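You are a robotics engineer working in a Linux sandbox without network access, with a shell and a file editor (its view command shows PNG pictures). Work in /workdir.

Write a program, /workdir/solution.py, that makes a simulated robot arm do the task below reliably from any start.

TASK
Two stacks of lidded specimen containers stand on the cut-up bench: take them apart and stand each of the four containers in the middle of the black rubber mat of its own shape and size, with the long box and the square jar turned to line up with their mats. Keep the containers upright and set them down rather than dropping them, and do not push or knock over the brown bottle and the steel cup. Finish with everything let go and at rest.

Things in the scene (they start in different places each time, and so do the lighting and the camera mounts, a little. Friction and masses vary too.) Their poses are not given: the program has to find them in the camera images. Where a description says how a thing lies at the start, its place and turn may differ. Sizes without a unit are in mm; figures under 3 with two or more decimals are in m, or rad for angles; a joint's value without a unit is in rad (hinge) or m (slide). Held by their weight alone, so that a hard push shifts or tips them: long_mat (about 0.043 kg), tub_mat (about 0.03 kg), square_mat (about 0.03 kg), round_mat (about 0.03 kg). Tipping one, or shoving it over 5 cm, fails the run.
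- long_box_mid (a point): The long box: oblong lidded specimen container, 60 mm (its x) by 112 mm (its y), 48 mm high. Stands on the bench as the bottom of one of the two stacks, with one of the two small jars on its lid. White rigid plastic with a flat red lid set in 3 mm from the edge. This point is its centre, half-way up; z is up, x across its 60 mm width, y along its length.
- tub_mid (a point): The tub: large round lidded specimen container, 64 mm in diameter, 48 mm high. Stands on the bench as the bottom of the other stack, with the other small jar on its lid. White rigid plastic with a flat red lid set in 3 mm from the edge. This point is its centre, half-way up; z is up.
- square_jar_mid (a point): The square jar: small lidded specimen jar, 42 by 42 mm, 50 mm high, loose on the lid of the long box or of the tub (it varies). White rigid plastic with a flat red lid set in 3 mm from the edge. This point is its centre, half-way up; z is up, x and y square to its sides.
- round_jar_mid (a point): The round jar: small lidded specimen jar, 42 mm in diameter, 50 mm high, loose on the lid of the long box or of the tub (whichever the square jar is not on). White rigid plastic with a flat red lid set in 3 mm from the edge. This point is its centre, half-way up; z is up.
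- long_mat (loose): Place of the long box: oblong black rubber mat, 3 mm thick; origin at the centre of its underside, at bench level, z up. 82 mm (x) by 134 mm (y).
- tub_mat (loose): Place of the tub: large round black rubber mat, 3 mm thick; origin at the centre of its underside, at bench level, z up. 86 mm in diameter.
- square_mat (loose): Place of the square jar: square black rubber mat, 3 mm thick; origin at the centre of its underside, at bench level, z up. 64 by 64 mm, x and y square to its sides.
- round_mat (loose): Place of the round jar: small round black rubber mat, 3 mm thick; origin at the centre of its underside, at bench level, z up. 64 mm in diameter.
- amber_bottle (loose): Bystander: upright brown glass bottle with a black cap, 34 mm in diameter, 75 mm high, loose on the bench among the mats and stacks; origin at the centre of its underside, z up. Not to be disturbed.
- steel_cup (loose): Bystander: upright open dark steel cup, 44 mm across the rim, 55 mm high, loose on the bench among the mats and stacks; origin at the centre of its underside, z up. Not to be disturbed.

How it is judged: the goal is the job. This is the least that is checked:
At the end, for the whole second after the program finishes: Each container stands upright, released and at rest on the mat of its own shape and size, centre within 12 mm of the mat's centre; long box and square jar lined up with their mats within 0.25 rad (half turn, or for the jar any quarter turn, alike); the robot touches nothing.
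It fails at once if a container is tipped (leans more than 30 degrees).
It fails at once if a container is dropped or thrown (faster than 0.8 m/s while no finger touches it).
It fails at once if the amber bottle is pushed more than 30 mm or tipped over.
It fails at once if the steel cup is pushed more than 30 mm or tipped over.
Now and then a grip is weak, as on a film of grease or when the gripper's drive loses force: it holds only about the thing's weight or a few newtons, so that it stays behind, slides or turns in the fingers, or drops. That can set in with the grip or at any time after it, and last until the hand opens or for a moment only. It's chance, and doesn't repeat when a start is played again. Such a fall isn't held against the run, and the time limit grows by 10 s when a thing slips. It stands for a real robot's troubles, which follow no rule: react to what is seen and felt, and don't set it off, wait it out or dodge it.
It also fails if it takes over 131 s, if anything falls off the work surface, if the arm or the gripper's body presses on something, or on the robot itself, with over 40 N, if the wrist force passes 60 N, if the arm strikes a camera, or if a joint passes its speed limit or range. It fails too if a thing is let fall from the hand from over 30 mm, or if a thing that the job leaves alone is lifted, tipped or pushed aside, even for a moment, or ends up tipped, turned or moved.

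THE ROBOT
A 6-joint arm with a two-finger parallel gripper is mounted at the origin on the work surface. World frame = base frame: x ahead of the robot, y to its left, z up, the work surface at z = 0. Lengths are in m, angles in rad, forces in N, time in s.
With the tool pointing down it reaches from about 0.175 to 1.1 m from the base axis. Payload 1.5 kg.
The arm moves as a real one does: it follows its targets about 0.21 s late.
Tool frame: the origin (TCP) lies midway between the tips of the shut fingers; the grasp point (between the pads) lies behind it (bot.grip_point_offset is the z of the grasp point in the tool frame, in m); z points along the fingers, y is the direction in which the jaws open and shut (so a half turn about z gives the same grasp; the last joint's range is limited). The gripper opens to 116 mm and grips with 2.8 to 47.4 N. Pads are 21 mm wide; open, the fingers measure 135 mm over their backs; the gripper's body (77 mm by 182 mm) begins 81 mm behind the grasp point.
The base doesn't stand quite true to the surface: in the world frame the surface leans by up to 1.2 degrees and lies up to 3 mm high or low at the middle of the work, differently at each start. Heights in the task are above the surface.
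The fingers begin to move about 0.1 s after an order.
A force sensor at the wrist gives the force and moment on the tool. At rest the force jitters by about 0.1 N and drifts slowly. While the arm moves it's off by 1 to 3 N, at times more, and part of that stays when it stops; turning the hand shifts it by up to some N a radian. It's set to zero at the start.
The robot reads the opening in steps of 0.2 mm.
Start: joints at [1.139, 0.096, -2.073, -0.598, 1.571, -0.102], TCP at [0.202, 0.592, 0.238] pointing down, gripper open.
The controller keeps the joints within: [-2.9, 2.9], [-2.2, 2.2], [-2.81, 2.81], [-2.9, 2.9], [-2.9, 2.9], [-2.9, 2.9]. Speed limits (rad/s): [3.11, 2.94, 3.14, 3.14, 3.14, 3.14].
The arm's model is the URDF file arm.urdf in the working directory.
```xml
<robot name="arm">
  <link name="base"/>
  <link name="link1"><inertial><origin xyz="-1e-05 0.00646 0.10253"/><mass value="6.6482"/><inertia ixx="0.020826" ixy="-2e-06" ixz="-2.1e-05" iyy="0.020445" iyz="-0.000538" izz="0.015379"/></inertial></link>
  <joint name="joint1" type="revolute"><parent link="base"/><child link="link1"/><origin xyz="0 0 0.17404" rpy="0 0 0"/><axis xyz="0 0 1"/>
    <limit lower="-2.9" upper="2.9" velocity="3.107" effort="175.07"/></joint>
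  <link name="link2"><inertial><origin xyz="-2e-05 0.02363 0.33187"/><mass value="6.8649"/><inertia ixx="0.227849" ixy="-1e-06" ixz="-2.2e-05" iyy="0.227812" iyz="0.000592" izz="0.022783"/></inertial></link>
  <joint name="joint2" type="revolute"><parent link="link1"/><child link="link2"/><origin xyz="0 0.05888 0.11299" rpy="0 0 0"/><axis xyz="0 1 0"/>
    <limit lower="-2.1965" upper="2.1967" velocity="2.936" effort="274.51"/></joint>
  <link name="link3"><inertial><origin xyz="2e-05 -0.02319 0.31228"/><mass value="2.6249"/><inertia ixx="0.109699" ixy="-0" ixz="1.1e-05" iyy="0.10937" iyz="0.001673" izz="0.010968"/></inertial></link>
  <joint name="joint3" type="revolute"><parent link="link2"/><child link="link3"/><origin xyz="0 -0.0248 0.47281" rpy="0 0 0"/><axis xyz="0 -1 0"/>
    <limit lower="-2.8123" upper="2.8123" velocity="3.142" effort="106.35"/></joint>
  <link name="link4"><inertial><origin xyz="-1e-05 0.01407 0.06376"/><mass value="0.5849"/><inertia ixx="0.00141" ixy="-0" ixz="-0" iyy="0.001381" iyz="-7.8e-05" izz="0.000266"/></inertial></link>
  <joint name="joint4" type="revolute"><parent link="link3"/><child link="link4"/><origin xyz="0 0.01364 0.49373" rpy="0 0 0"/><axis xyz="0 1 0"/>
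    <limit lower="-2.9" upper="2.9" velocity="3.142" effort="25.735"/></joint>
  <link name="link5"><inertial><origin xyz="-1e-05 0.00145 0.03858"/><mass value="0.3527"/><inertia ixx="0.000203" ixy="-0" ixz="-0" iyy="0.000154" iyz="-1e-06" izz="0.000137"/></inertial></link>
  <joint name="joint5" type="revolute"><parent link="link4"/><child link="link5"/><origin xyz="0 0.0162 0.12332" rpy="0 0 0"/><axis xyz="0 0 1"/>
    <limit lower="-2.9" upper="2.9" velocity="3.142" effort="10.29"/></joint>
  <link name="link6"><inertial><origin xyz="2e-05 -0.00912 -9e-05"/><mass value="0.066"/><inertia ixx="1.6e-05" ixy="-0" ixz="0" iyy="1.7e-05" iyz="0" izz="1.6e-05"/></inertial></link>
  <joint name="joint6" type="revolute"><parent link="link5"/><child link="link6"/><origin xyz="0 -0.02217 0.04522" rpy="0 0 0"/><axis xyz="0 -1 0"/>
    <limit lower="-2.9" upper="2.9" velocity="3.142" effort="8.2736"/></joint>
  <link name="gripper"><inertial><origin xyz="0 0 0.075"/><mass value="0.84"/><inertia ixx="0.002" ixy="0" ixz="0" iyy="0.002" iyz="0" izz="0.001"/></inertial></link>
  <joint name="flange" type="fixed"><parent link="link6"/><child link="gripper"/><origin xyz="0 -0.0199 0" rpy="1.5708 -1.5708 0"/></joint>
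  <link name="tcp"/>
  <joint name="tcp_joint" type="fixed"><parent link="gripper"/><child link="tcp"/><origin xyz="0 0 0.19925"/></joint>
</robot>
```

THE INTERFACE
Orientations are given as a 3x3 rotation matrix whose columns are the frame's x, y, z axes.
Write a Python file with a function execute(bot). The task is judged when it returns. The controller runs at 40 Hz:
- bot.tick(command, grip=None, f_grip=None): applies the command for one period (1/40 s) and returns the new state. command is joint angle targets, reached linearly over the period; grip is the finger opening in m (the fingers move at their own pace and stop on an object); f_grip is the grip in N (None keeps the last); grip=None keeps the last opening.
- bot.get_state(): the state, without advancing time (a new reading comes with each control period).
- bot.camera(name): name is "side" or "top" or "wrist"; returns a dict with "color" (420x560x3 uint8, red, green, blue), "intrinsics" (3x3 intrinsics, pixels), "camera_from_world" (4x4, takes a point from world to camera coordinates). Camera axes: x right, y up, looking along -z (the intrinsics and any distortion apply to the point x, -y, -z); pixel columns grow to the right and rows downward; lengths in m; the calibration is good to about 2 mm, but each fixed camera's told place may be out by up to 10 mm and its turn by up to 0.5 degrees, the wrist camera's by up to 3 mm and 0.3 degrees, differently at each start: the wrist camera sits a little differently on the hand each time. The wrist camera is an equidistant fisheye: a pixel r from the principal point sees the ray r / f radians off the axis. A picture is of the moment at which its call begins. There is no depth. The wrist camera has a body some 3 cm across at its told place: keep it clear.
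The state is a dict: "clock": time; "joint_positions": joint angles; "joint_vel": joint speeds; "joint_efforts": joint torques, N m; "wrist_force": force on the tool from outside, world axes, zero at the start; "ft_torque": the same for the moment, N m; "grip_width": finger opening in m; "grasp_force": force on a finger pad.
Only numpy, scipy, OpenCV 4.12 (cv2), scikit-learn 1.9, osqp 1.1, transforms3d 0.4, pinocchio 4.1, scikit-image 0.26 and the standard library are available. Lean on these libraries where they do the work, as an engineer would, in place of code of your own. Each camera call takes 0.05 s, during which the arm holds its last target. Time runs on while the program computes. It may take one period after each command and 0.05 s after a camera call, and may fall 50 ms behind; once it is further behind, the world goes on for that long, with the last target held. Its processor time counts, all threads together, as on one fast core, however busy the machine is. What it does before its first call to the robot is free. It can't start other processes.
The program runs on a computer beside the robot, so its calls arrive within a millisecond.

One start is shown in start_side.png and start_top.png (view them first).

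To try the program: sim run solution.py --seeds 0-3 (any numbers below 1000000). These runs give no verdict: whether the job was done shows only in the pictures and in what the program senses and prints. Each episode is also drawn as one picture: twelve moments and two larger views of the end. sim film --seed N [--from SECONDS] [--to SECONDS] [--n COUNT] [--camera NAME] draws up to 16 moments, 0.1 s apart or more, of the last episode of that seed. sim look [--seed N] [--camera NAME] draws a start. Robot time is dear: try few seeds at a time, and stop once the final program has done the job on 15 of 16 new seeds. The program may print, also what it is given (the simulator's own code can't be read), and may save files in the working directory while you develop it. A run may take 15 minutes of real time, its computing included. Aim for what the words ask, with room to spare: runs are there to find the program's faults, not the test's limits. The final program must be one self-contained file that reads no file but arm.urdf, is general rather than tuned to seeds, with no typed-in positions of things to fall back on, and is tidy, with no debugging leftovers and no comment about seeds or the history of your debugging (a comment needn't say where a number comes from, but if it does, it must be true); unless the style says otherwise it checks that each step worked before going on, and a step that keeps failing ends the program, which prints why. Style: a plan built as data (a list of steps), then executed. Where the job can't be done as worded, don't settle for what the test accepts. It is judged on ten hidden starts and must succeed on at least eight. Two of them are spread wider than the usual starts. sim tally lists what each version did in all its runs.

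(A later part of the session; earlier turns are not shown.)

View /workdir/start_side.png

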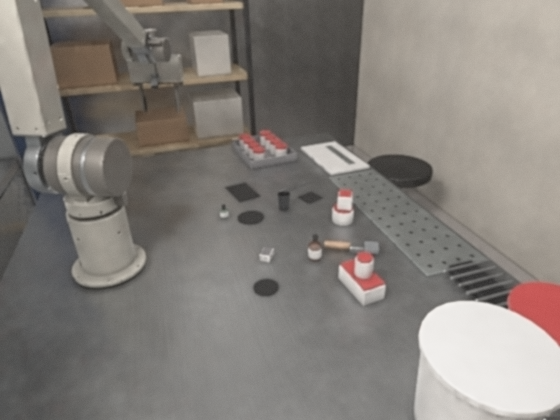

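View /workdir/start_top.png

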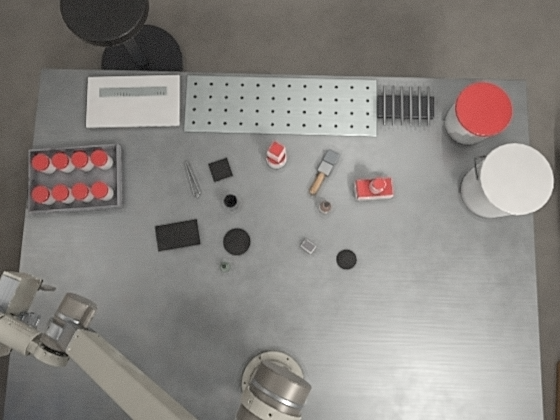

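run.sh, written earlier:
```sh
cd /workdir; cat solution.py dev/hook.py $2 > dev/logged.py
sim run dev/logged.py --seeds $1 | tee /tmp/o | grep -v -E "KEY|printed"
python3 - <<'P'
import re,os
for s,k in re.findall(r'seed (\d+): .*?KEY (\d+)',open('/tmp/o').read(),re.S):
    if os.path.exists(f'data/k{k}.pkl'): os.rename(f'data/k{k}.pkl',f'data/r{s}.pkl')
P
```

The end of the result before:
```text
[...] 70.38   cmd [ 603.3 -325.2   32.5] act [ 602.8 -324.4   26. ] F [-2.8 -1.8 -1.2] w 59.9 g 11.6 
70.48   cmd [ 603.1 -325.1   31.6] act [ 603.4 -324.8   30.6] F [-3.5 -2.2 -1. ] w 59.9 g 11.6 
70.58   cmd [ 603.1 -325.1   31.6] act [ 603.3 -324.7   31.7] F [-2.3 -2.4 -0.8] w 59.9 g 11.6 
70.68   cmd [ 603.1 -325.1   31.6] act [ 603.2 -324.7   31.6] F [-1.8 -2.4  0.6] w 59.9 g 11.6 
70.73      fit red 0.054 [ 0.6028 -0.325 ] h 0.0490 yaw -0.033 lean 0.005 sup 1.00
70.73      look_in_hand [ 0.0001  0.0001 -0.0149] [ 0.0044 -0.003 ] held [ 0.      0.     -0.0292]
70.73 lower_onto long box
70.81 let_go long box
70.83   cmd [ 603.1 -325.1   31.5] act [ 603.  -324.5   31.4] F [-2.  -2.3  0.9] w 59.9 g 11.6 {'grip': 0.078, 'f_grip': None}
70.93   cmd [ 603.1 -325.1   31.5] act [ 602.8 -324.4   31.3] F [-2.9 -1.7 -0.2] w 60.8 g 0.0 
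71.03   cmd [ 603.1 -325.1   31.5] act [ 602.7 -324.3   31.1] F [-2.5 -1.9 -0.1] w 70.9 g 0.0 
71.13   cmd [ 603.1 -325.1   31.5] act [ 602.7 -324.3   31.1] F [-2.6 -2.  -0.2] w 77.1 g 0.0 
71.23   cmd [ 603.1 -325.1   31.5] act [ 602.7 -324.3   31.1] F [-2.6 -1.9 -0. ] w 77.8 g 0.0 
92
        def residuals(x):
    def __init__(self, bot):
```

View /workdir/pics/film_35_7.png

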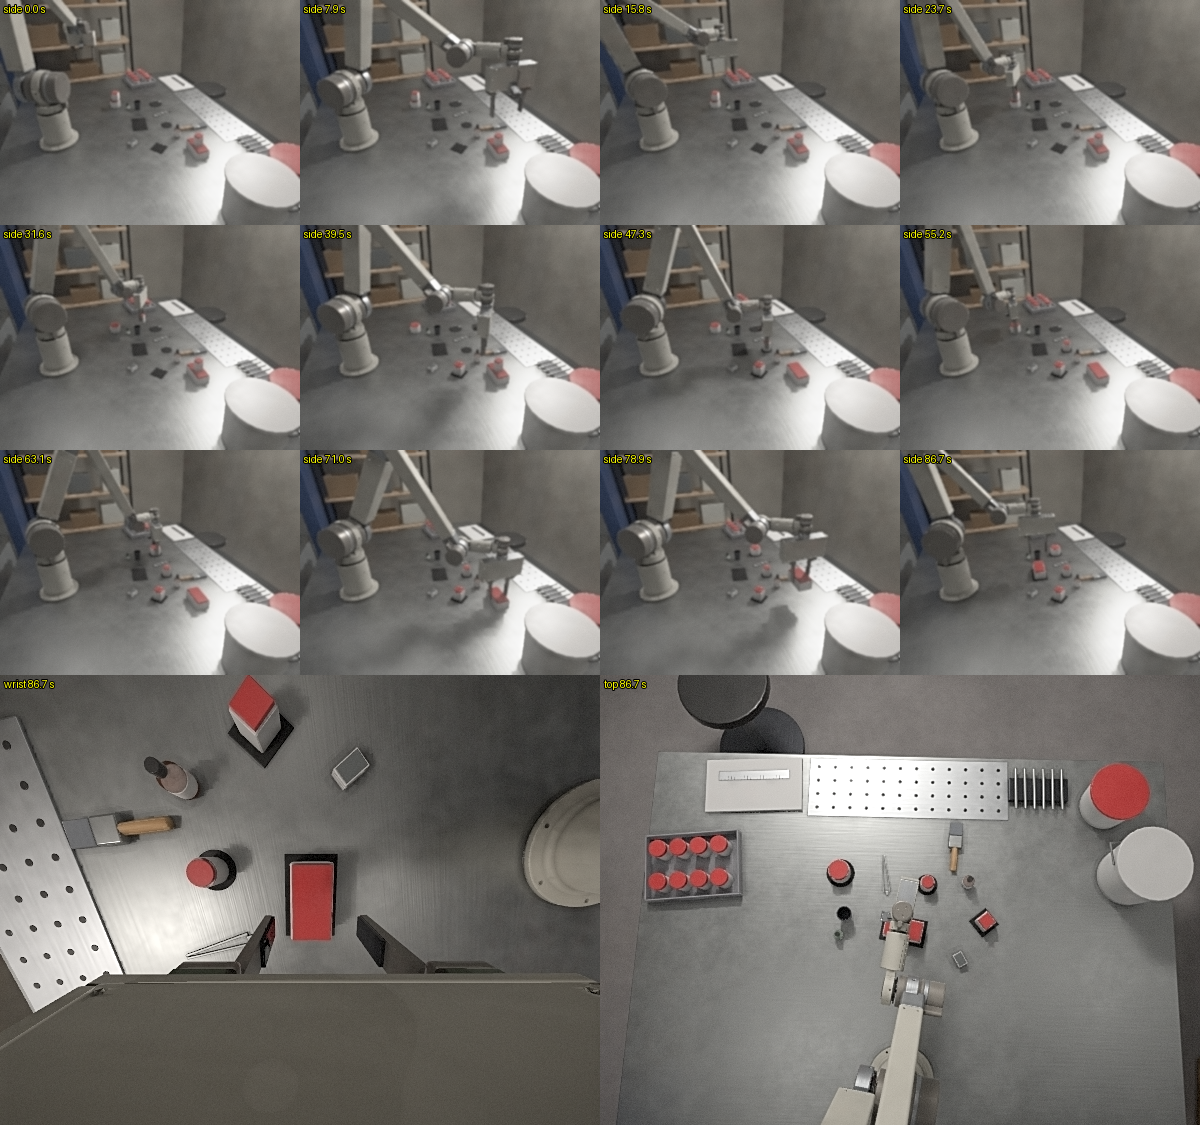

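```bash
cd /workdir; cat > dev/land.py <<'E'
import sys,pickle,numpy as np
sys.path.insert(0,'dev'); import cap1
for s in sys.argv[1:]:
    T=pickle.load(open(f'data/r{s}.pkl','rb'))['t']
    F=np.array([t[2]['wrist_force'][2] for t in T]); z=lambda i:cap1.fk(T[i][2]['joint_positions'])[2,3]
    out=[]
    for i,(q,k,st) in enumerate(T):
        if set(k)=={'f_grip'}:
            j=next(j for j in range(i+1,len(T)) if 'grip' in T[j][1]); e=F[j+12:j+16].mean()
            out.append('w %.1f/%.1f dz %.1f pk %.1f'%(e-F[i-4:i].mean(),e-F[i+12:i+17].mean(),1e3*(cap1.fk(q)[2,3]-z(j)),F[j-3:j+4].max()-e))
    G=np.array([t[2]['grasp_force'] for t in T]); print(s,' | '.join(out), '| g in 13..17.5:',((G>13)&(G<17.5)).sum())
E
python3 dev/land.py 6 7 8 9
```

```text
6 w 1.2/0.9 dz 3.8 pk 6.5 | w 1.0/0.7 dz 3.0 pk 6.5 | w 2.2/2.1 dz 3.8 pk 7.8 | w 3.5/3.1 dz 3.6 pk 5.7 | g in 13..17.5: 0
7 w 0.9/0.8 dz 3.7 pk 7.6 | w 0.9/1.0 dz 3.6 pk 7.7 | w 2.6/2.4 dz 5.1 pk 2.9 | w 3.2/3.1 dz 2.3 pk 11.6 | g in 13..17.5: 1
8 w 1.0/0.4 dz 8.4 pk 0.7 | w 1.4/1.1 dz 3.0 pk 9.5 | w 1.9/1.5 dz 4.0 pk 8.0 | w 2.5/2.1 dz 2.8 pk 1.1 | g in 13..17.5: 0
9 w 1.4/1.1 dz 3.0 pk 12.9 | w 1.3/1.2 dz 3.4 pk 7.8 | w 2.6/2.0 dz 3.6 pk 8.0 | w 3.6/3.1 dz 2.3 pk 7.2 | g in 13..17.5: 0
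```

```bash
cd /workdir; PYTHONPATH=dev python3 - <<'E'
from ed import R
R("0.6 * GRIP_FORCE","0.8 * GRIP_FORCE")
E
cat > dev/inject.py <<'E'

# fault injection: first carry of each container
_tick=_B.tick; _S={'seen':set(),'t0':None,'mode':None}
def _t(s,q,**k):
    ev=[e for e in LOG['ev'] if not e[1].startswith(' ')]
    if ev and ev[-1][1].startswith('carry') and ev[-1][1] not in _S['seen'] and _now()>ev[-1][0]+1.6:
        _S['seen'].add(ev[-1][1]); _S['t0']=_now(); _S['mode']='drop' if ('square' in ev[-1][1] or 'long' in ev[-1][1]) else 'sag'; print('INJECT',_S['mode'],_now())
        if _S['mode']=='drop': k={'grip':s.st['grip_width']+.002}
    elif 'grip' in k: _S['mode']=None
    elif _S['mode']=='drop' and _now()>_S['t0']+.2: k={'grip':0.}; _S['mode']=None
    st=dict(_tick(s,q,**k))
    if _S['mode']=='sag': st['grasp_force']=5.
    return st
_B.tick=_t
E
bash dev/run.sh 10 dev/inject.py; python3 dev/show.py 10 | tail -n +10
```

```text
seed 10: ran (124.58 s, 1.93 s of it while the program computed)
  peaks (forces smoothed over 0.04 s; joint_speed as a share of its limit): {'wrist_N': 14.23, 'joint_speed': 0.54}
    INJECT drop 25.9833
    step 'carry' failed, trying again: the square jar slipped out of the fingers
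    the square jar is 2.1 mm and 0.030 rad off its mat's middle
    step 'lift' failed, trying again: the grip on the round jar did not hold
    INJECT sag 52.0833
    step 'carry' failed, trying again: the grip on the round jar gave way, so it was stood on the bench
    the round jar is 1.2 mm and 0.000 rad off its mat's middle
    INJECT sag 76.3083
    step 'carry' failed, trying again: the grip on the tub gave way, so it was stood on the bench
    the tub is 0.7 mm and 0.000 rad off its mat's middle
    INJECT drop 101.2333
    step 'carry' failed, trying again: the long box slipped out of the fingers
    the long box is 0.2 mm and 0.000 rad off its mat's middle
    the square jar is 2.1 mm and 0.028 rad off its mat's middle
    the round jar is 1.0 mm and 0.000 rad off its mat's middle
    the tub is 0.5 mm and 0.000 rad off its mat's middle
    all four containers stand on their mats
seed 10 drawn, picture: /workdir/pics/film_36_10.png
1 run
23.38      fit red 0.036 [ 0.6574 -0.2511] h 0.0997 yaw 1.035 lean 0.010 sup 1.00
23.38      look_in_hand [ 0.0006 -0.0002 -0.0309] [-0.005  -0.0005] held [-0.0002  0.     -0.0297]
23.38 lift square jar
24.36      fit red 0.036 [ 0.6562 -0.2509] h 0.1148 yaw 1.035 lean 0.008 sup 1.00
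24.36      look_in_hand [ 0.001  -0.0003 -0.0315] [ 0.0048 -0.0005] held [-0.0002  0.     -0.0297]
24.36 carry square jar
26.36      fit red 0.036 [ 0.3962 -0.3465] h 0.0921 yaw 2.027 lean 0.007 sup 0.00
26.36      fit red 0.036 [ 0.3961 -0.3465] h 0.0821 yaw 2.027 lean 0.007 sup 0.00
26.36      fit red 0.036 [ 0.3961 -0.3464] h 0.0721 yaw 2.027 lean 0.007 sup 0.00
26.36      fit red 0.036 [ 0.3941 -0.3422] h 0.0916 yaw 2.028 lean 0.256 sup 0.00
26.36      fit red 0.036 [ 0.394  -0.3421] h 0.0816 yaw 2.028 lean 0.256 sup 0.00
26.36      fit red 0.036 [ 0.3939 -0.3421] h 0.0716 yaw 2.028 lean 0.256 sup 0.00
26.36      fit red 0.036 [ 0.3983 -0.3508] h 0.0913 yaw 2.027 lean 0.244 sup 0.00
26.36      fit red 0.036 [ 0.3982 -0.3507] h 0.0813 yaw 2.027 lean 0.244 sup 0.00
26.36      fit red 0.036 [ 0.3982 -0.3507] h 0.0713 yaw 2.027 lean 0.244 sup 0.00
26.36      look_in_hand None
27.51 locate square jar
30.83      fit red 0.036 [ 0.4452 -0.3276] h 0.0516 yaw 0.581 lean 0.010 sup 1.00
30.83 grasp square jar
34.76      fit red 0.036 [ 0.4442 -0.3284] h 0.0523 yaw 0.583 lean 0.023 sup 1.00
34.76      look_in_hand [ 0.001 -0.    -0.032] [-0.0182  0.0006] held [ 0.0009  0.     -0.0313]
34.76 lift square jar
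35.73      fit red 0.036 [ 0.4457 -0.3298] h 0.0702 yaw 0.585 lean 0.043 sup 1.00
35.73      look_in_hand [ 0.0009 -0.     -0.0321] [-0.036   0.0007] held [ 0.0009  0.     -0.0313]
35.73 carry square jar
36.71 set_down square jar
36.86      fit red 0.036 [ 0.373  -0.3495] h 0.0886 yaw 0.570 lean 0.006 sup 1.00
36.86      look_in_hand [ 0.0013 -0.     -0.0322] [-0.0102  0.0007] held [ 0.0009  0.     -0.0313]
36.86 lower_onto square jar
38.98 let_go square jar
40.71 check square jar
40.91      fit red 0.036 [ 0.3718 -0.3482] h 0.0532 yaw 0.569 lean 0.000 sup 1.00
40.91      fit dark 0.064 [ 0.3729 -0.349 ] h 0.0032 yaw 2.170 lean 0.000 sup 1.00
40.91 locate round jar
42.83      fit red 0.036 [0.6542 0.06  ] h 0.0965 yaw 0.000 lean 0.000 sup 0.96
42.83 grasp round jar
44.83      fit red 0.036 [0.654 0.06 ] h 0.0973 yaw -0.000 lean 0.014 sup 0.96
44.83      look_in_hand [-0.0002  0.0001 -0.0305] [-0.013  -0.0003] held [-0.0001  0.     -0.0296]
44.83 lift round jar
45.16      fit red 0.036 [0.654  0.0599] h 0.0974 yaw -0.000 lean 0.012 sup 0.96
45.16      look_in_hand [-0.      0.0002 -0.0311] [-0.0125 -0.0003] held [-0.0001  0.     -0.0296]
45.16 lower_onto round jar
45.23 let_go round jar
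46.68 locate round jar
47.48      fit red 0.036 [0.6539 0.0599] h 0.0959 yaw 0.000 lean 0.000 sup 0.96
47.48 grasp round jar
49.48      fit red 0.036 [0.6539 0.0596] h 0.0974 yaw 0.000 lean 0.005 sup 0.96
49.48      look_in_hand [ 0.0004  0.0002 -0.0313] [-0.0054 -0.0004] held [ 0.0003  0.     -0.0298]
49.48 lift round jar
50.46      fit red 0.036 [0.6531 0.0597] h 0.1123 yaw -0.000 lean 0.020 sup 1.00
50.46      look_in_hand [ 0.0003  0.0002 -0.0314] [-0.0209 -0.0004] held [ 0.0003  0.     -0.0298]
50.46 carry round jar
52.36      fit red 0.036 [0.5587 0.047 ] h 0.1306 yaw -0.001 lean 0.016 sup 1.00
52.36      look_in_hand [ 0.0005  0.0001 -0.032 ] [-0.02   -0.0004] held [ 0.0003  0.     -0.0298]
52.36 lower_onto round jar
56.11 let_go round jar
57.86 locate round jar
58.66      fit red 0.036 [0.5542 0.0416] h 0.0498 yaw 0.000 lean 0.000 sup 1.00
58.66 grasp round jar
61.68      fit red 0.036 [0.5543 0.0425] h 0.0505 yaw -0.000 lean 0.016 sup 1.00
61.68      look_in_hand [-0.0023  0.     -0.0302] [-0.016  -0.0002] held [-0.0019  0.     -0.0296]
61.68 lift round jar
62.66      fit red 0.036 [0.5556 0.0425] h 0.0680 yaw 0.000 lean 0.027 sup 1.00
62.66      look_in_hand [-0.0024  0.0001 -0.0302] [-0.0253 -0.0002] held [-0.0019  0.     -0.0296]
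62.66 carry round jar
64.48 set_down round jar
64.63      fit red 0.036 [0.4451 0.0469] h 0.0888 yaw 0.001 lean 0.022 sup 1.00
64.63      look_in_hand [-0.0023  0.     -0.0303] [-0.0226 -0.0002] held [-0.0019  0.     -0.0296]
64.63 lower_onto round jar
67.18 let_go round jar
68.91 check round jar
69.11      fit red 0.036 [0.443  0.0478] h 0.0529 yaw 0.000 lean 0.000 sup 1.00
69.11      fit dark 0.064 [0.4435 0.0478] h 0.0030 yaw 0.785 lean 0.000 sup 1.00
69.11 locate tub
70.73      fit red 0.058 [ 0.6586 -0.2453] h 0.0474 yaw 0.000 lean 0.000 sup 1.00
70.73 grasp tub
73.73      fit red 0.058 [ 0.6581 -0.2452] h 0.0488 yaw 0.000 lean 0.034 sup 1.00
73.73      look_in_hand [ 0.0003  0.     -0.0314] [-0.0342  0.0003] held [ 0.0006  0.     -0.0301]
73.73 lift tub
74.71      fit red 0.058 [ 0.659  -0.2456] h 0.0649 yaw 0.000 lean 0.045 sup 1.00
74.71      look_in_hand [ 0.0004 -0.     -0.0316] [-0.0441  0.0003] held [ 0.0006  0.     -0.0301]
74.71 carry tub
76.58      fit red 0.058 [ 0.5406 -0.2401] h 0.0873 yaw -0.001 lean 0.037 sup 1.00
76.58      look_in_hand [ 0.0004 -0.     -0.0315] [-0.0416  0.0003] held [ 0.0006  0.     -0.0301]
76.58 lower_onto tub
79.33 let_go tub
81.11 locate tub
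81.91      fit red 0.058 [ 0.5359 -0.2399] h 0.0479 yaw 0.000 lean 0.000 sup 1.00
81.91 grasp tub
84.96      fit red 0.058 [ 0.5365 -0.239 ] h 0.0492 yaw 0.000 lean 0.038 sup 1.00
84.96      look_in_hand [-0.002  -0.     -0.0308] [-0.0378 -0.0004] held [-0.0017  0.     -0.0295]
84.96 lift tub
85.93      fit red 0.058 [ 0.5377 -0.2401] h 0.0667 yaw -0.000 lean 0.047 sup 1.00
85.93      look_in_hand [-0.002  -0.     -0.0309] [-0.0445 -0.0004] held [-0.0017  0.     -0.0295]
85.93 carry tub
90.03 set_down tub
90.18      fit red 0.058 [0.3552 0.3616] h 0.0883 yaw 0.001 lean 0.039 sup 1.00
90.18      look_in_hand [-0.0017 -0.     -0.0312] [-0.0386 -0.0003] held [-0.0017  0.     -0.0295]
90.18 lower_onto tub
92.58 let_go tub
94.28 check tub
94.48      fit red 0.058 [0.353  0.3622] h 0.0514 yaw 0.000 lean 0.000 sup 1.00
94.48      fit dark 0.086 [0.3531 0.3626] h 0.0031 yaw 1.571 lean 0.000 sup 1.00
94.48 locate long box
96.23      fit red 0.054 [0.6533 0.0623] h 0.0482 yaw -0.054 lean 0.000 sup 1.00
96.23 grasp long box
98.63      fit red 0.054 [0.6529 0.0624] h 0.0482 yaw -0.054 lean 0.002 sup 1.00
98.63      look_in_hand [-0.0005 -0.     -0.0299] [ 0.0015 -0.0004] held [-0.0005  0.     -0.0299]
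98.63 lift long box
99.61      fit red 0.054 [0.6536 0.0624] h 0.0640 yaw -0.054 lean 0.002 sup 1.00
99.61      look_in_hand [-0.0005 -0.     -0.0299] [ 0.0012 -0.0004] held [-0.0005  0.     -0.0299]
99.61 carry long box
101.61      fit red 0.054 [0.6292 0.098 ] h 0.1514 yaw -0.059 lean 0.002 sup 0.00
101.61      fit red 0.054 [0.6291 0.0981] h 0.1414 yaw -0.059 lean 0.002 sup 0.00
101.61      fit red 0.054 [0.629  0.0981] h 0.1314 yaw -0.059 lean 0.002 sup 0.00
101.61      fit red 0.054 [0.6295 0.1025] h 0.1508 yaw -0.059 lean 0.248 sup 0.00
101.61      fit red 0.054 [0.6294 0.1026] h 0.1408 yaw -0.059 lean 0.248 sup 0.00
101.61      fit red 0.054 [0.6293 0.1027] h 0.1307 yaw -0.059 lean 0.248 sup 0.00
101.61      fit red 0.054 [0.6289 0.0934] h 0.1510 yaw -0.059 lean 0.252 sup 0.00
101.61      fit red 0.054 [0.6288 0.0935] h 0.1410 yaw -0.059 lean 0.252 sup 0.00
101.61      fit red 0.054 [0.6287 0.0936] h 0.1310 yaw -0.059 lean 0.252 sup 0.00
101.61      look_in_hand None
102.33 locate long box
105.51      fit red 0.054 [0.6683 0.0739] h 0.0479 yaw 2.549 lean 0.007 sup 1.00
105.51 grasp long box
108.86      fit red 0.054 [0.6682 0.0738] h 0.0483 yaw 2.549 lean 0.008 sup 1.00
108.86      look_in_hand [-0.0004  0.0001 -0.0303] [ 0.0012 -0.0002] held [-0.0006  0.     -0.0299]
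108.86 lift long box
109.83      fit red 0.054 [0.6689 0.0738] h 0.0642 yaw 2.549 lean 0.007 sup 1.00
109.83      look_in_hand [-0.0004  0.0001 -0.0302] [ 0.0003 -0.0002] held [-0.0006  0.     -0.0299]
109.83 carry long box
112.93 set_down long box
113.08      fit red 0.054 [0.5795 0.3192] h 0.0844 yaw 3.010 lean 0.003 sup 1.00
113.08      look_in_hand [-0.0003  0.0001 -0.0301] [ 0.0021 -0.0002] held [-0.0006  0.     -0.0299]
113.08 lower_onto long box
115.56 let_go long box
117.28 check long box
117.48      fit red 0.054 [0.5792 0.3196] h 0.0516 yaw 3.013 lean 0.000 sup 1.00
117.48      fit dark 0.082 [0.5787 0.3202] h 0.0031 yaw 3.013 lean 0.000 sup 1.00
117.48 check square jar
119.83      fit red 0.036 [ 0.3717 -0.3481] h 0.0533 yaw 0.572 lean 0.000 sup 1.00
119.83      fit dark 0.064 [ 0.3729 -0.349 ] h 0.0032 yaw 2.171 lean 0.000 sup 1.00
119.83 check round jar
121.51      fit red 0.036 [0.443  0.0479] h 0.0529 yaw 0.000 lean 0.000 sup 1.00
121.51      fit dark 0.064 [0.4433 0.0477] h 0.0031 yaw 0.785 lean 0.000 sup 1.00
121.51 check tub
123.03      fit red 0.058 [0.353  0.3622] h 0.0515 yaw 0.000 lean 0.000 sup 1.00
123.03      fit dark 0.086 [0.353  0.3624] h 0.0031 yaw 1.571 lean 0.000 sup 1.00
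```

```bash
cd /workdir; PYTHONPATH=dev python3 - <<'E'
from ed import R
R('''        self.tick(grip=opening, f_grip=force)
        widths = []
''','''        self.tick(grip=opening, f_grip=force)
        self.await_fingers()

    def await_fingers(self):
        widths = []
''')
R('''        self.arm.wait(0.25)
        if self.has''','''        self.arm.await_fingers()
        if self.has''')
R('''        arm.wait(0.25)
        self.has''','''        arm.await_fingers()
        self.has''')
R('''        if np.linalg.norm(hover[:3, 3] - arm.target[:3, 3]) > 0.003 or abs(yaw_of(hover) - yaw_of(arm.target)) > 0.05:
''','''        away = np.abs(to_coordinates(hover) - to_coordinates(arm.target))
        if away[:3].max() > 0.003 or away[3:].max() > 0.05:
''')
E
cat > /tmp/b.py <<'E'
import sys,pickle,cv2,numpy as np
sys.path[:0]=['dev','.']; import cap1
from solution import *
np.set_printoptions(precision=4,suppress=True,linewidth=170)
L=pickle.load(open(f'data/r10.pkl','rb'))
mk=lambda x,m:View(x[0],cap1.fk(x[1]['joint_positions']),m,x[1]['grip_width'])
V=[mk(x,np.eye(4)) for x in L['shots'][:14]]
S=Scene(); S.read_survey(V); o=SQUARE_JAR.mat; p=S.poses[o]; print(p[:3,3],yaw_of(p))
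for x in L['shots']:
    q,s=S.fit(o,p,[mk(x,S.mount)],STANDING)
    if s>.5: print('%.1f'%x[1]['clock'],q[:3,3],'%.3f %.2f'%(yaw_of(q),s))
E
python3 /tmp/b.py; python3 dev/show.py 10 38.5 39.4 2; sed -n '/^# -* job/,$p' solution.py
```

```text
[ 0.372  -0.3489  0.0018] 2.1392954809274203
7.2 [ 0.3721 -0.3487  0.002 ] 2.140 1.00
8.2 [ 0.3722 -0.3488  0.0021] 2.140 1.00
10.8 [ 0.3719 -0.3489  0.0013] 2.140 1.00
11.8 [ 0.372  -0.349   0.0017] 2.138 1.00
12.9 [ 0.3723 -0.349   0.0019] 2.142 1.00
21.4 [ 0.3723 -0.3486  0.0021] 2.139 1.00
23.4 [ 0.3718 -0.3483  0.0018] 2.143 1.00
24.4 [ 0.372  -0.3484  0.0018] 2.144 1.00
26.4 [ 0.3729 -0.3489  0.0026] 2.171 1.00
28.5 [ 0.3729 -0.3489  0.0015] 2.170 1.00
29.7 [ 0.3731 -0.349   0.0023] 2.170 1.00
30.8 [ 0.3733 -0.3491  0.0019] 2.169 1.00
34.8 [ 0.372  -0.3492  0.0018] 2.171 1.00
35.7 [ 0.3721 -0.3491  0.0018] 2.173 1.00
36.9 [ 0.3728 -0.3488  0.0022] 2.171 0.72
40.9 [ 0.373  -0.3489  0.0041] 2.168 0.79
70.7 [ 0.3735 -0.3495  0.0024] 2.196 0.73
76.6 [ 0.3741 -0.3488  0.0044] 2.185 0.65
81.9 [ 0.3734 -0.3488  0.0024] 2.166 0.70
85.0 [ 0.3738 -0.3486  0.0032] 2.172 0.83
85.9 [ 0.3738 -0.3482  0.0019] 2.159 0.70
119.8 [ 0.3727 -0.3489  0.0041] 2.175 0.83
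38.51   cmd [ 371.7 -348.3   24.5] act [ 371.1 -347.9   24.3] F [ 2.1  0.5 -0.8] w 42.0 g 7.0 
38.56   cmd [ 371.6 -348.2   24. ] act [ 371.1 -347.9   24.3] F [ 2.2  0.5 -0.8] w 42.0 g 7.0 
38.61   cmd [ 371.5 -348.1   23.4] act [ 371.1 -347.9   24.3] F [ 2.2  0.5 -0.8] w 42.0 g 7.0 
38.66   cmd [ 371.5 -348.1   23.2] act [ 371.2 -347.9   24.3] F [ 2.2  0.5 -0.7] w 42.0 g 7.0 
38.71   cmd [ 371.5 -348.1   23. ] act [ 371.1 -347.9   24.1] F [ 2.4  0.3 -0.8] w 42.0 g 7.0 
38.76   cmd [ 371.5 -348.1   22.8] act [ 371.  -347.8   23.7] F [ 2.2  0.5 -1. ] w 42.0 g 7.0 
38.81   cmd [ 371.5 -348.1   22.6] act [ 370.9 -347.7   23.3] F [ 2.3  0.3 -0.6] w 42.0 g 7.0 
38.86   cmd [ 371.5 -348.1   22.4] act [ 370.9 -347.6   23. ] F [ 2.1  0.5 -0.6] w 42.0 g 7.0 
38.91   cmd [ 371.5 -348.1   22.2] act [ 370.8 -347.6   22.6] F [ 2.4  0.7 -1. ] w 42.0 g 7.0 
38.96   cmd [ 371.5 -348.1   22. ] act [ 370.9 -347.6   22.5] F [1.  3.  4.4] w 42.0 g 7.0 
38.98 let_go square jar
39.01   cmd [ 371.7 -348.3   22.5] act [ 371.  -347.6   22.4] F [1.2 3.2 4.6] w 42.0 g 7.0 {'grip': 0.06, 'f_grip': None}
39.06   cmd [ 371.7 -348.3   22.5] act [ 371.1 -347.7   22.3] F [0.7 3.8 7.1] w 42.0 g 7.0 
39.11   cmd [ 371.7 -348.3   22.5] act [ 371.  -347.7   22.1] F [ 2.  -0.  -0.4] w 42.9 g 0.0 
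39.16   cmd [ 371.7 -348.3   22.5] act [ 371.  -347.6   21.9] F [ 2.3  0.6 -0. ] w 47.3 g 0.0 
39.21   cmd [ 371.7 -348.3   22.5] act [ 371.  -347.6   21.9] F [2.3 0.6 0. ] w 53.0 g 0.0 
39.26   cmd [ 371.7 -348.3   22.5] act [ 371.  -347.6   21.9] F [2.2 0.5 0. ] w 57.5 g 0.0 
39.31   cmd [ 371.7 -348.3   22.5] act [ 371.  -347.6   21.9] F [2.2 0.6 0.1] w 59.2 g 0.0 
39.36   cmd [ 371.7 -348.3   22.5] act [ 370.9 -347.6   21.8] F [2.2 0.5 0.1] w 59.7 g 0.0 
# ----------------------------------------------------------------------------------- job

SURVEY_HEIGHT = 0.22
HOVER_HEIGHT = 0.135
TRAVEL_SPEED = 0.45
CARRY_SPEED = 0.24
VERTICAL_SPEED = 0.12
TOUCH_SPEED = 0.004
GRASP_DEPTH = 0.030         # fingertips below the top of the lid
FINGER_GAP = 0.009          # between each open finger and the container
GRIP_FORCE = 18.0
LANDING_GRIP_FORCE = 7.0    # lets the pads give way before the container presses hard
TOUCH_FORCE = 1.5
TOUCH_GAP = 0.004           # the last of the way down is felt for
BUMP_FORCE = 6.0
CARRY_CLEARANCE = 0.038     # under a carried container
CARRY_MARGIN = 0.022        # around it
PLACE_TOLERANCE = 0.005
TURN_TOLERANCE = 0.08


def hand_at(xy, height, yaw):
    return frame((*xy, height), turn(yaw) @ TOOL_DOWN)


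class Job:
    """The actions that the plan's steps name. Each raises StepFailed if its check fails."""

    def __init__(self, bot):
        self.bot, self.arm, self.scene = bot, Arm(bot), Scene()
        self.sightings = {}     # container -> earlier views that still show it where it is
        self.checked = set()    # containers seen on their mats since anything last fell
        self.lost = set()       # containers that have left the hand on the way
        self.held = None        # pose of the held container's lid in the tool frame
        self.held_as_seen = None

    # -- looking

    def look(self):
        state = self.arm.state = self.bot.get_state()
        opening = state["grip_width"] if self.held is None else None
        return View(self.bot.camera("wrist"), self.arm.tool, self.scene.mount, opening)

    def rise(self):
        gap = HOVER_HEIGHT - self.arm.target[2, 3]
        if gap > 0.005:
            self.arm.move(raised(self.arm.target, gap), 1.3 * VERTICAL_SPEED)

    def look_from(self, tool):
        self.rise()
        if not np.allclose(tool, self.arm.target, atol=1e-3):
            self.arm.move(tool, TRAVEL_SPEED)
        self.arm.wait(0.2)
        return self.look()

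    def sweep(self):
        """Two passes with the hand reversed, which makes the camera mount's error visible."""
        (x, _), ys = self.scene.middle, np.linspace(0.39, -0.39, 7)
        return [self.look_from(hand_at((x + side * 0.1, side * y), SURVEY_HEIGHT, side * np.pi / 2))
                for side in (1, -1) for y in ys]

    def look_in_hand(self, c, expected):
        """The pose of the held container's lid in the tool frame, or None."""
        view = self.look()
        grip_point = frame((0, 0, self.bot.grip_point_offset))
        tool, local = self.arm.tool, np.linalg.inv(grip_point) @ expected
        best, best_support = None, MIN_SUPPORT
        for swing, slide in product((0, 0.25, -0.25), (0, 0.01, 0.02)):
            pivot = nudged(tool @ grip_point, (0, 0, slide, 0, swing, 0))
            pose, support = self.scene.fit(c.lid, pivot @ local, [view], IN_HAND, pivot)
            if support > best_support + 0.05:
                best, best_support = np.linalg.inv(tool) @ pose, support
            if best_support > GOOD_SUPPORT:
                break
        return best

    # -- choosing

    def best_yaw(self, c, lid):
        """The yaw of the hand around a container here that keeps the fingers most clear."""
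        xy, now = lid[:2, 3], yaw_of(self.arm.target)
        if c.round:
            yaws = now + np.arange(-12, 13) * np.pi / 12
        else:
            yaws = yaw_of(lid) + np.pi / 2 + np.arange(-5, 5) * c.lid.period
        yaws = yaws[(np.abs(yaws - np.arctan2(xy[1], xy[0])) < 2.3) & (np.abs(yaws) < 2.3)]
        tips = self.scene.height(lid) - GRASP_DEPTH
        crowding = cv2.GaussianBlur(np.maximum(self.scene.obstacles(c) - tips + 0.015, 0), (0, 0), 6)
        jaws = np.c_[-np.sin(yaws), np.cos(yaws)] * (c.width / 2 + FINGER_GAP + 0.012)
        cost = sum(crowding[self.scene.grid.index(xy + side * jaws)] for side in (-1, 1))
        return yaws[np.argmin(cost + 0.001 * np.abs(yaws - now))]

    def grasp_pose(self, c, lid):
        """The tool pose that holds a container whose lid is at this pose."""
        return lid @ hand_at((0, 0), -GRASP_DEPTH, self.best_yaw(c, lid) - yaw_of(lid))

    def lid_on_mat(self, c):
        return nudged(self.scene.poses[c.mat], (0, 0, c.height, 0, 0, 0))

    def tool_for(self, c, lid, near):
        """The tool pose nearest to `near` that puts the held lid at `lid`, up to symmetry."""
        angle = yaw_of(np.linalg.inv(lid) @ near @ self.held)
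        if not c.round:
            angle -= wrap(angle, c.lid.period)
        return lid @ frame((0, 0, 0), turn(angle)) @ np.linalg.inv(self.held)

    def route(self, c, start, goal):
        """Points for the TCP that keep a carried container low and over free bench if they can."""
        grid, floor = self.scene.grid, self.scene.floor(c, CARRY_MARGIN)
        coarse = Grid(*WORK_AREA, 0.005)
        cost = 1 + 80 * (floor + cv2.GaussianBlur(floor, (0, 0), 8)) + 8 * self.scene.outskirts()
        cost = cost[grid.index(coarse.xy)]
        cost[np.linalg.norm(coarse.xy, axis=2) < NEAREST_REACH] = 1000
        cells, _ = route_through_array(cost, coarse.index(start), coarse.index(goal))
        xy = np.vstack([start, coarse.xy[tuple(np.transpose(cells))], goal])
        xy = np.vstack([start, ndimage.gaussian_filter1d(xy, 4, axis=0, mode="nearest"), goal])
        along = np.r_[0, np.cumsum(np.linalg.norm(np.diff(xy, axis=0), axis=1))]
        ramps = floor[grid.index(xy)] - np.maximum(np.abs(along[:, None] - along) - 0.015, 0)
        return self.scene.point(xy, ramps.max(1) + CARRY_CLEARANCE + c.height + self.held[2, 3])

    def nearest_free_spot(self, c):
        """The nearest place where the container could stand on bare bench, and its distance."""
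        scene = self.scene
        free = (scene.floor(c, CARRY_MARGIN) == 0) & ~scene.outskirts()
        free &= np.linalg.norm(scene.grid.xy, axis=2) > NEAREST_REACH
        for other in CONTAINERS:
            free &= ~scene.footprint(other.mat, c.radius + 0.005)
        distance = np.linalg.norm(scene.grid.xy - self.arm.target[:2, 3], axis=2)
        distance[~free] = np.inf
        return scene.grid.xy.reshape(-1, 2)[distance.argmin()], distance.min()

    # -- holding

    def hand_empty(self, c):
        return self.arm.state["grip_width"] < c.lid.width - 0.006

    def grip_failing(self, c):
        state = self.arm.state
        return state["grasp_force"] < 0.8 * GRIP_FORCE or state["grip_width"] < c.width - 0.003

    def let_go(self, c):
        self.arm.set_grip(max(c.width, self.arm.state["grip_width"]) + 2 * FINGER_GAP)
        self.held = None
        self.rise()

    def ensure_held(self, c):
        """If the container has left the hand, note where, and fail."""
        if self.hand_empty(c):
            self.scene.poses[c.lid] = self.scene.upright(self.arm.tool[:2, 3], c.height, 0)
            self.lost.add(c)
            self.checked.clear()
            self.sightings.clear()
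            self.held = None
            self.rise()
            raise StepFailed(f"the {c.name} slipped out of the fingers")

    def has_slipped(self, c):
        """Look at the held container and update its pose in the hand if it has moved."""
        self.ensure_held(c)
        seen = self.look_in_hand(c, self.held_as_seen)
        if seen is None:
            return False
        shift = np.linalg.norm(seen[:3, 3] - self.held_as_seen[:3, 3])
        swing = abs(seen[0, 2] - self.held_as_seen[0, 2])
        if shift < 0.003 and swing < 0.1:
            return False
        self.held = seen @ np.linalg.inv(self.held_as_seen) @ self.held
        self.held_as_seen = seen
        return True

    def transport(self, c, goal, stop):
        """Carry the container to above a tool pose. Returns False if `stop` cut it short."""
        arm = self.arm
        points = self.route(c, arm.target[:2, 3], goal[:2, 3])
        path = np.linspace(to_coordinates(arm.target), to_coordinates(goal), len(points))
        path[:, :3] = points
        if points[0, 2] - arm.target[2, 3] > 0.025 and not arm.follow(path[:1], VERTICAL_SPEED, stop):
            return False
        return arm.follow(path, CARRY_SPEED, stop)

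    def lower_onto(self, c, lid):
        """Lower the held container until it stands with its lid about here, and let go."""
        arm = self.arm
        tool = self.tool_for(c, lid, arm.target)
        gap, near = arm.target[2, 3] - tool[2, 3], raised(tool, TOUCH_GAP)
        in_air = gap > 0.002
        if gap > TOUCH_GAP:
            bumped = arm.pushed(BUMP_FORCE)
            in_air = arm.move(near, VERTICAL_SPEED / 2, lambda: bumped() or self.hand_empty(c))
        if in_air:
            arm.tick(f_grip=LANDING_GRIP_FORCE)
            arm.wait(0.3)
            touched = arm.pushed(TOUCH_FORCE)
            arm.move(raised(tool, -TOUCH_GAP), TOUCH_SPEED,
                     lambda: touched() or self.hand_empty(c), ramp=0.1)
        arm.tick(raised(arm.target, arm.tool[2, 3] - arm.target[2, 3]))
        self.ensure_held(c)
        self.scene.poses[c.lid] = lid
        self.let_go(c)

    # -- the steps

    def survey(self, _):
        self.scene = Scene()
        views = self.sweep()
        self.scene.read_survey(views)
        self.sightings = {jar: views for jar in JARS}

    def locate(self, c):
        """Find the container from above where it was last seen, then from further around."""
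        scene, last = self.scene, self.scene.poses[c.lid]
        xy, yaw = last[:2, 3], self.best_yaw(c, last)
        heights = [c.height, c.height + TUB.height]
        pose, views = None, []
        self.arm.tick(grip=c.width + 2 * FINGER_GAP)
        if c not in self.lost:
            views.append(self.look_from(hand_at(xy, HOVER_HEIGHT, yaw)))
            pose = scene.find_lid(c, views + self.sightings.pop(c, []), [scene.height(last)], xy)
        if pose is None:
            for offset in ((0.03, 0.0), (-0.11, 0.08), (-0.11, -0.08)):
                spot = np.clip(xy + turn(yaw)[:2, :2] @ offset, *WORK_AREA)
                spot *= max(1, NEAREST_REACH / np.linalg.norm(spot))
                views.append(self.look_from(hand_at(spot, SURVEY_HEIGHT - 0.04, yaw)))
            pose = scene.find_lid(c, views, heights, xy, radius=0.12, freedom=FALLEN)
        if pose is None:
            pose = scene.find_lid(c, self.sweep(), heights, freedom=FALLEN)
        if pose is None:
            raise StepFailed(f"the {c.name} is nowhere to be seen standing upright")
        scene.poses[c.lid] = pose
        self.lost.discard(c)

    def grasp(self, c):
        arm, lid = self.arm, self.scene.poses[c.lid]
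        tool = self.grasp_pose(c, lid)
        opening = c.width + 2 * FINGER_GAP
        arm.tick(grip=opening, f_grip=GRIP_FORCE)
        hover = raised(tool, HOVER_HEIGHT - tool[2, 3])
        away = np.abs(to_coordinates(hover) - to_coordinates(arm.target))
        if away[:3].max() > 0.003 or away[3:].max() > 0.05:
            arm.move(hover, TRAVEL_SPEED)
        if abs(arm.state["grip_width"] - opening) > 0.002:
            arm.set_grip(opening)
        above = nudged(tool, (0, 0, -GRASP_DEPTH - 0.015, 0, 0, 0))
        if not arm.follow([to_coordinates(above), to_coordinates(tool)], VERTICAL_SPEED, arm.pushed(BUMP_FORCE)):
            self.rise()
            raise StepFailed(f"the fingers met something on the way down to the {c.name}")
        arm.settle(tool)
        arm.set_grip(0.0, GRIP_FORCE)
        width = arm.state["grip_width"]
        if abs(width - c.width) > 0.004:
            self.let_go(c)
            raise StepFailed(f"the fingers closed to {width * 1000:.0f} mm on the {c.name}")
        self.held = np.linalg.inv(arm.tool) @ lid
        self.held[1, 3] = 0.0
        seen = self.look_in_hand(c, self.held)
        self.held_as_seen = self.held if seen is None else seen

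    def lift(self, c):
        """Lift the container clear. If the grip does not hold, put it back for a new one."""
        firm = self.arm.move(raised(self.arm.target, 0.016), VERTICAL_SPEED,
                             lambda: self.grip_failing(c))
        self.arm.await_fingers()
        if self.has_slipped(c) or not firm:
            self.lower_onto(c, self.scene.poses[c.lid])
            raise StepFailed(f"the grip on the {c.name} did not hold")

    def carry(self, c):
        """Carry the container to above its mat. If the grip gives way, stand it on bare bench
        for a new one, unless the mat is about as near."""
        arm, lid = self.arm, self.lid_on_mat(c)
        goal = self.grasp_pose(c, lid)
        if self.transport(c, self.tool_for(c, lid, goal), lambda: self.grip_failing(c)):
            return
        arm.await_fingers()
        self.has_slipped(c)
        xy, distance = self.nearest_free_spot(c)
        stopover = distance + 0.04 < np.linalg.norm(goal[:2, 3] - arm.target[:2, 3])
        if stopover:
            lid, goal = self.scene.upright(xy, c.height, yaw_of(arm.target @ self.held)), arm.target
        if not (stopover and distance < 0.005):
            self.transport(c, self.tool_for(c, lid, goal), lambda: self.hand_empty(c))
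            self.has_slipped(c)
        if stopover:
            self.lower_onto(c, lid)
            raise StepFailed(f"the grip on the {c.name} gave way, so it was stood on the bench")

    def set_down(self, c):
        self.arm.wait(0.15)
        if self.has_slipped(c):
            print(f"the {c.name} has moved in the fingers: allowing for it")
        self.lower_onto(c, self.lid_on_mat(c))

    def check(self, c):
        """See that the container stands in the middle of its mat, lined up with it."""
        scene, xy = self.scene, self.scene.poses[c.mat][:2, 3]
        spot = self.arm.target
        if np.linalg.norm(spot[:2, 3] - xy) > 0.01:
            spot = hand_at(xy, HOVER_HEIGHT, np.clip(yaw_of(spot), -1.5, 1.5))
        view = self.look_from(spot)
        lid = scene.find_lid(c, [view], [MAT_THICKNESS + c.height], xy)
        if lid is None:
            raise StepFailed(f"the {c.name} is not standing on its mat")
        scene.poses[c.lid] = lid
        if not scene.refit_mat(c, view):
            print(f"little shows of the mat under the {c.name}: taking it to be where it was")
        error = np.linalg.inv(scene.poses[c.mat]) @ lid
        offset = np.linalg.norm(error[:2, 3])
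        angle = 0.0 if c.round else abs(wrap(yaw_of(error), c.lid.period))
        finding = f"the {c.name} is {offset * 1000:.1f} mm and {angle:.3f} rad off its mat's middle"
        if offset > PLACE_TOLERANCE or angle > TURN_TOLERANCE:
            raise StepFailed(finding)
        print(finding)
        self.checked.add(c)

    def recheck(self, c):
        """Check again if something has fallen since the container was set down."""
        if c not in self.checked:
            self.check(c)


# ---------------------------------------------------------------------------------- plan

MAX_FAILURES = 4


@dataclass(frozen=True)
class Step:
    action: Callable
    container: Optional[Container] = None


TRANSFER = (Job.locate, Job.grasp, Job.lift, Job.carry, Job.set_down, Job.check)


def build_plan():
    """Survey, move the jars and then what they stood on, and look over the result."""
    return ([Step(Job.survey)]
            + [Step(action, c) for c in CONTAINERS for action in TRANSFER]
            + [Step(Job.recheck, c) for c in CONTAINERS])


def retry_steps(step):
    """What to do after a failed step: the container's transfer again, up to that step."""
    if step.container is None:
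        return [step]
    count = TRANSFER.index(step.action) + 1 if step.action in TRANSFER else len(TRANSFER)
    return [Step(action, step.container) for action in TRANSFER[:count]]


def run_plan(job, plan):
    failures = Counter()
    while plan:
        step, *plan = plan
        try:
            step.action(job, step.container)
        except StepFailed as failure:
            failures[step] += 1
            if failures[step] >= MAX_FAILURES or job.held is not None:
                print(f"giving up at step '{step.action.__name__}': {failure}")
                return
            print(f"step '{step.action.__name__}' failed, trying again: {failure}")
            plan = retry_steps(step) + plan
    print("all four containers stand on their mats")


def execute(bot):
    run_plan(Job(bot), build_plan())
```

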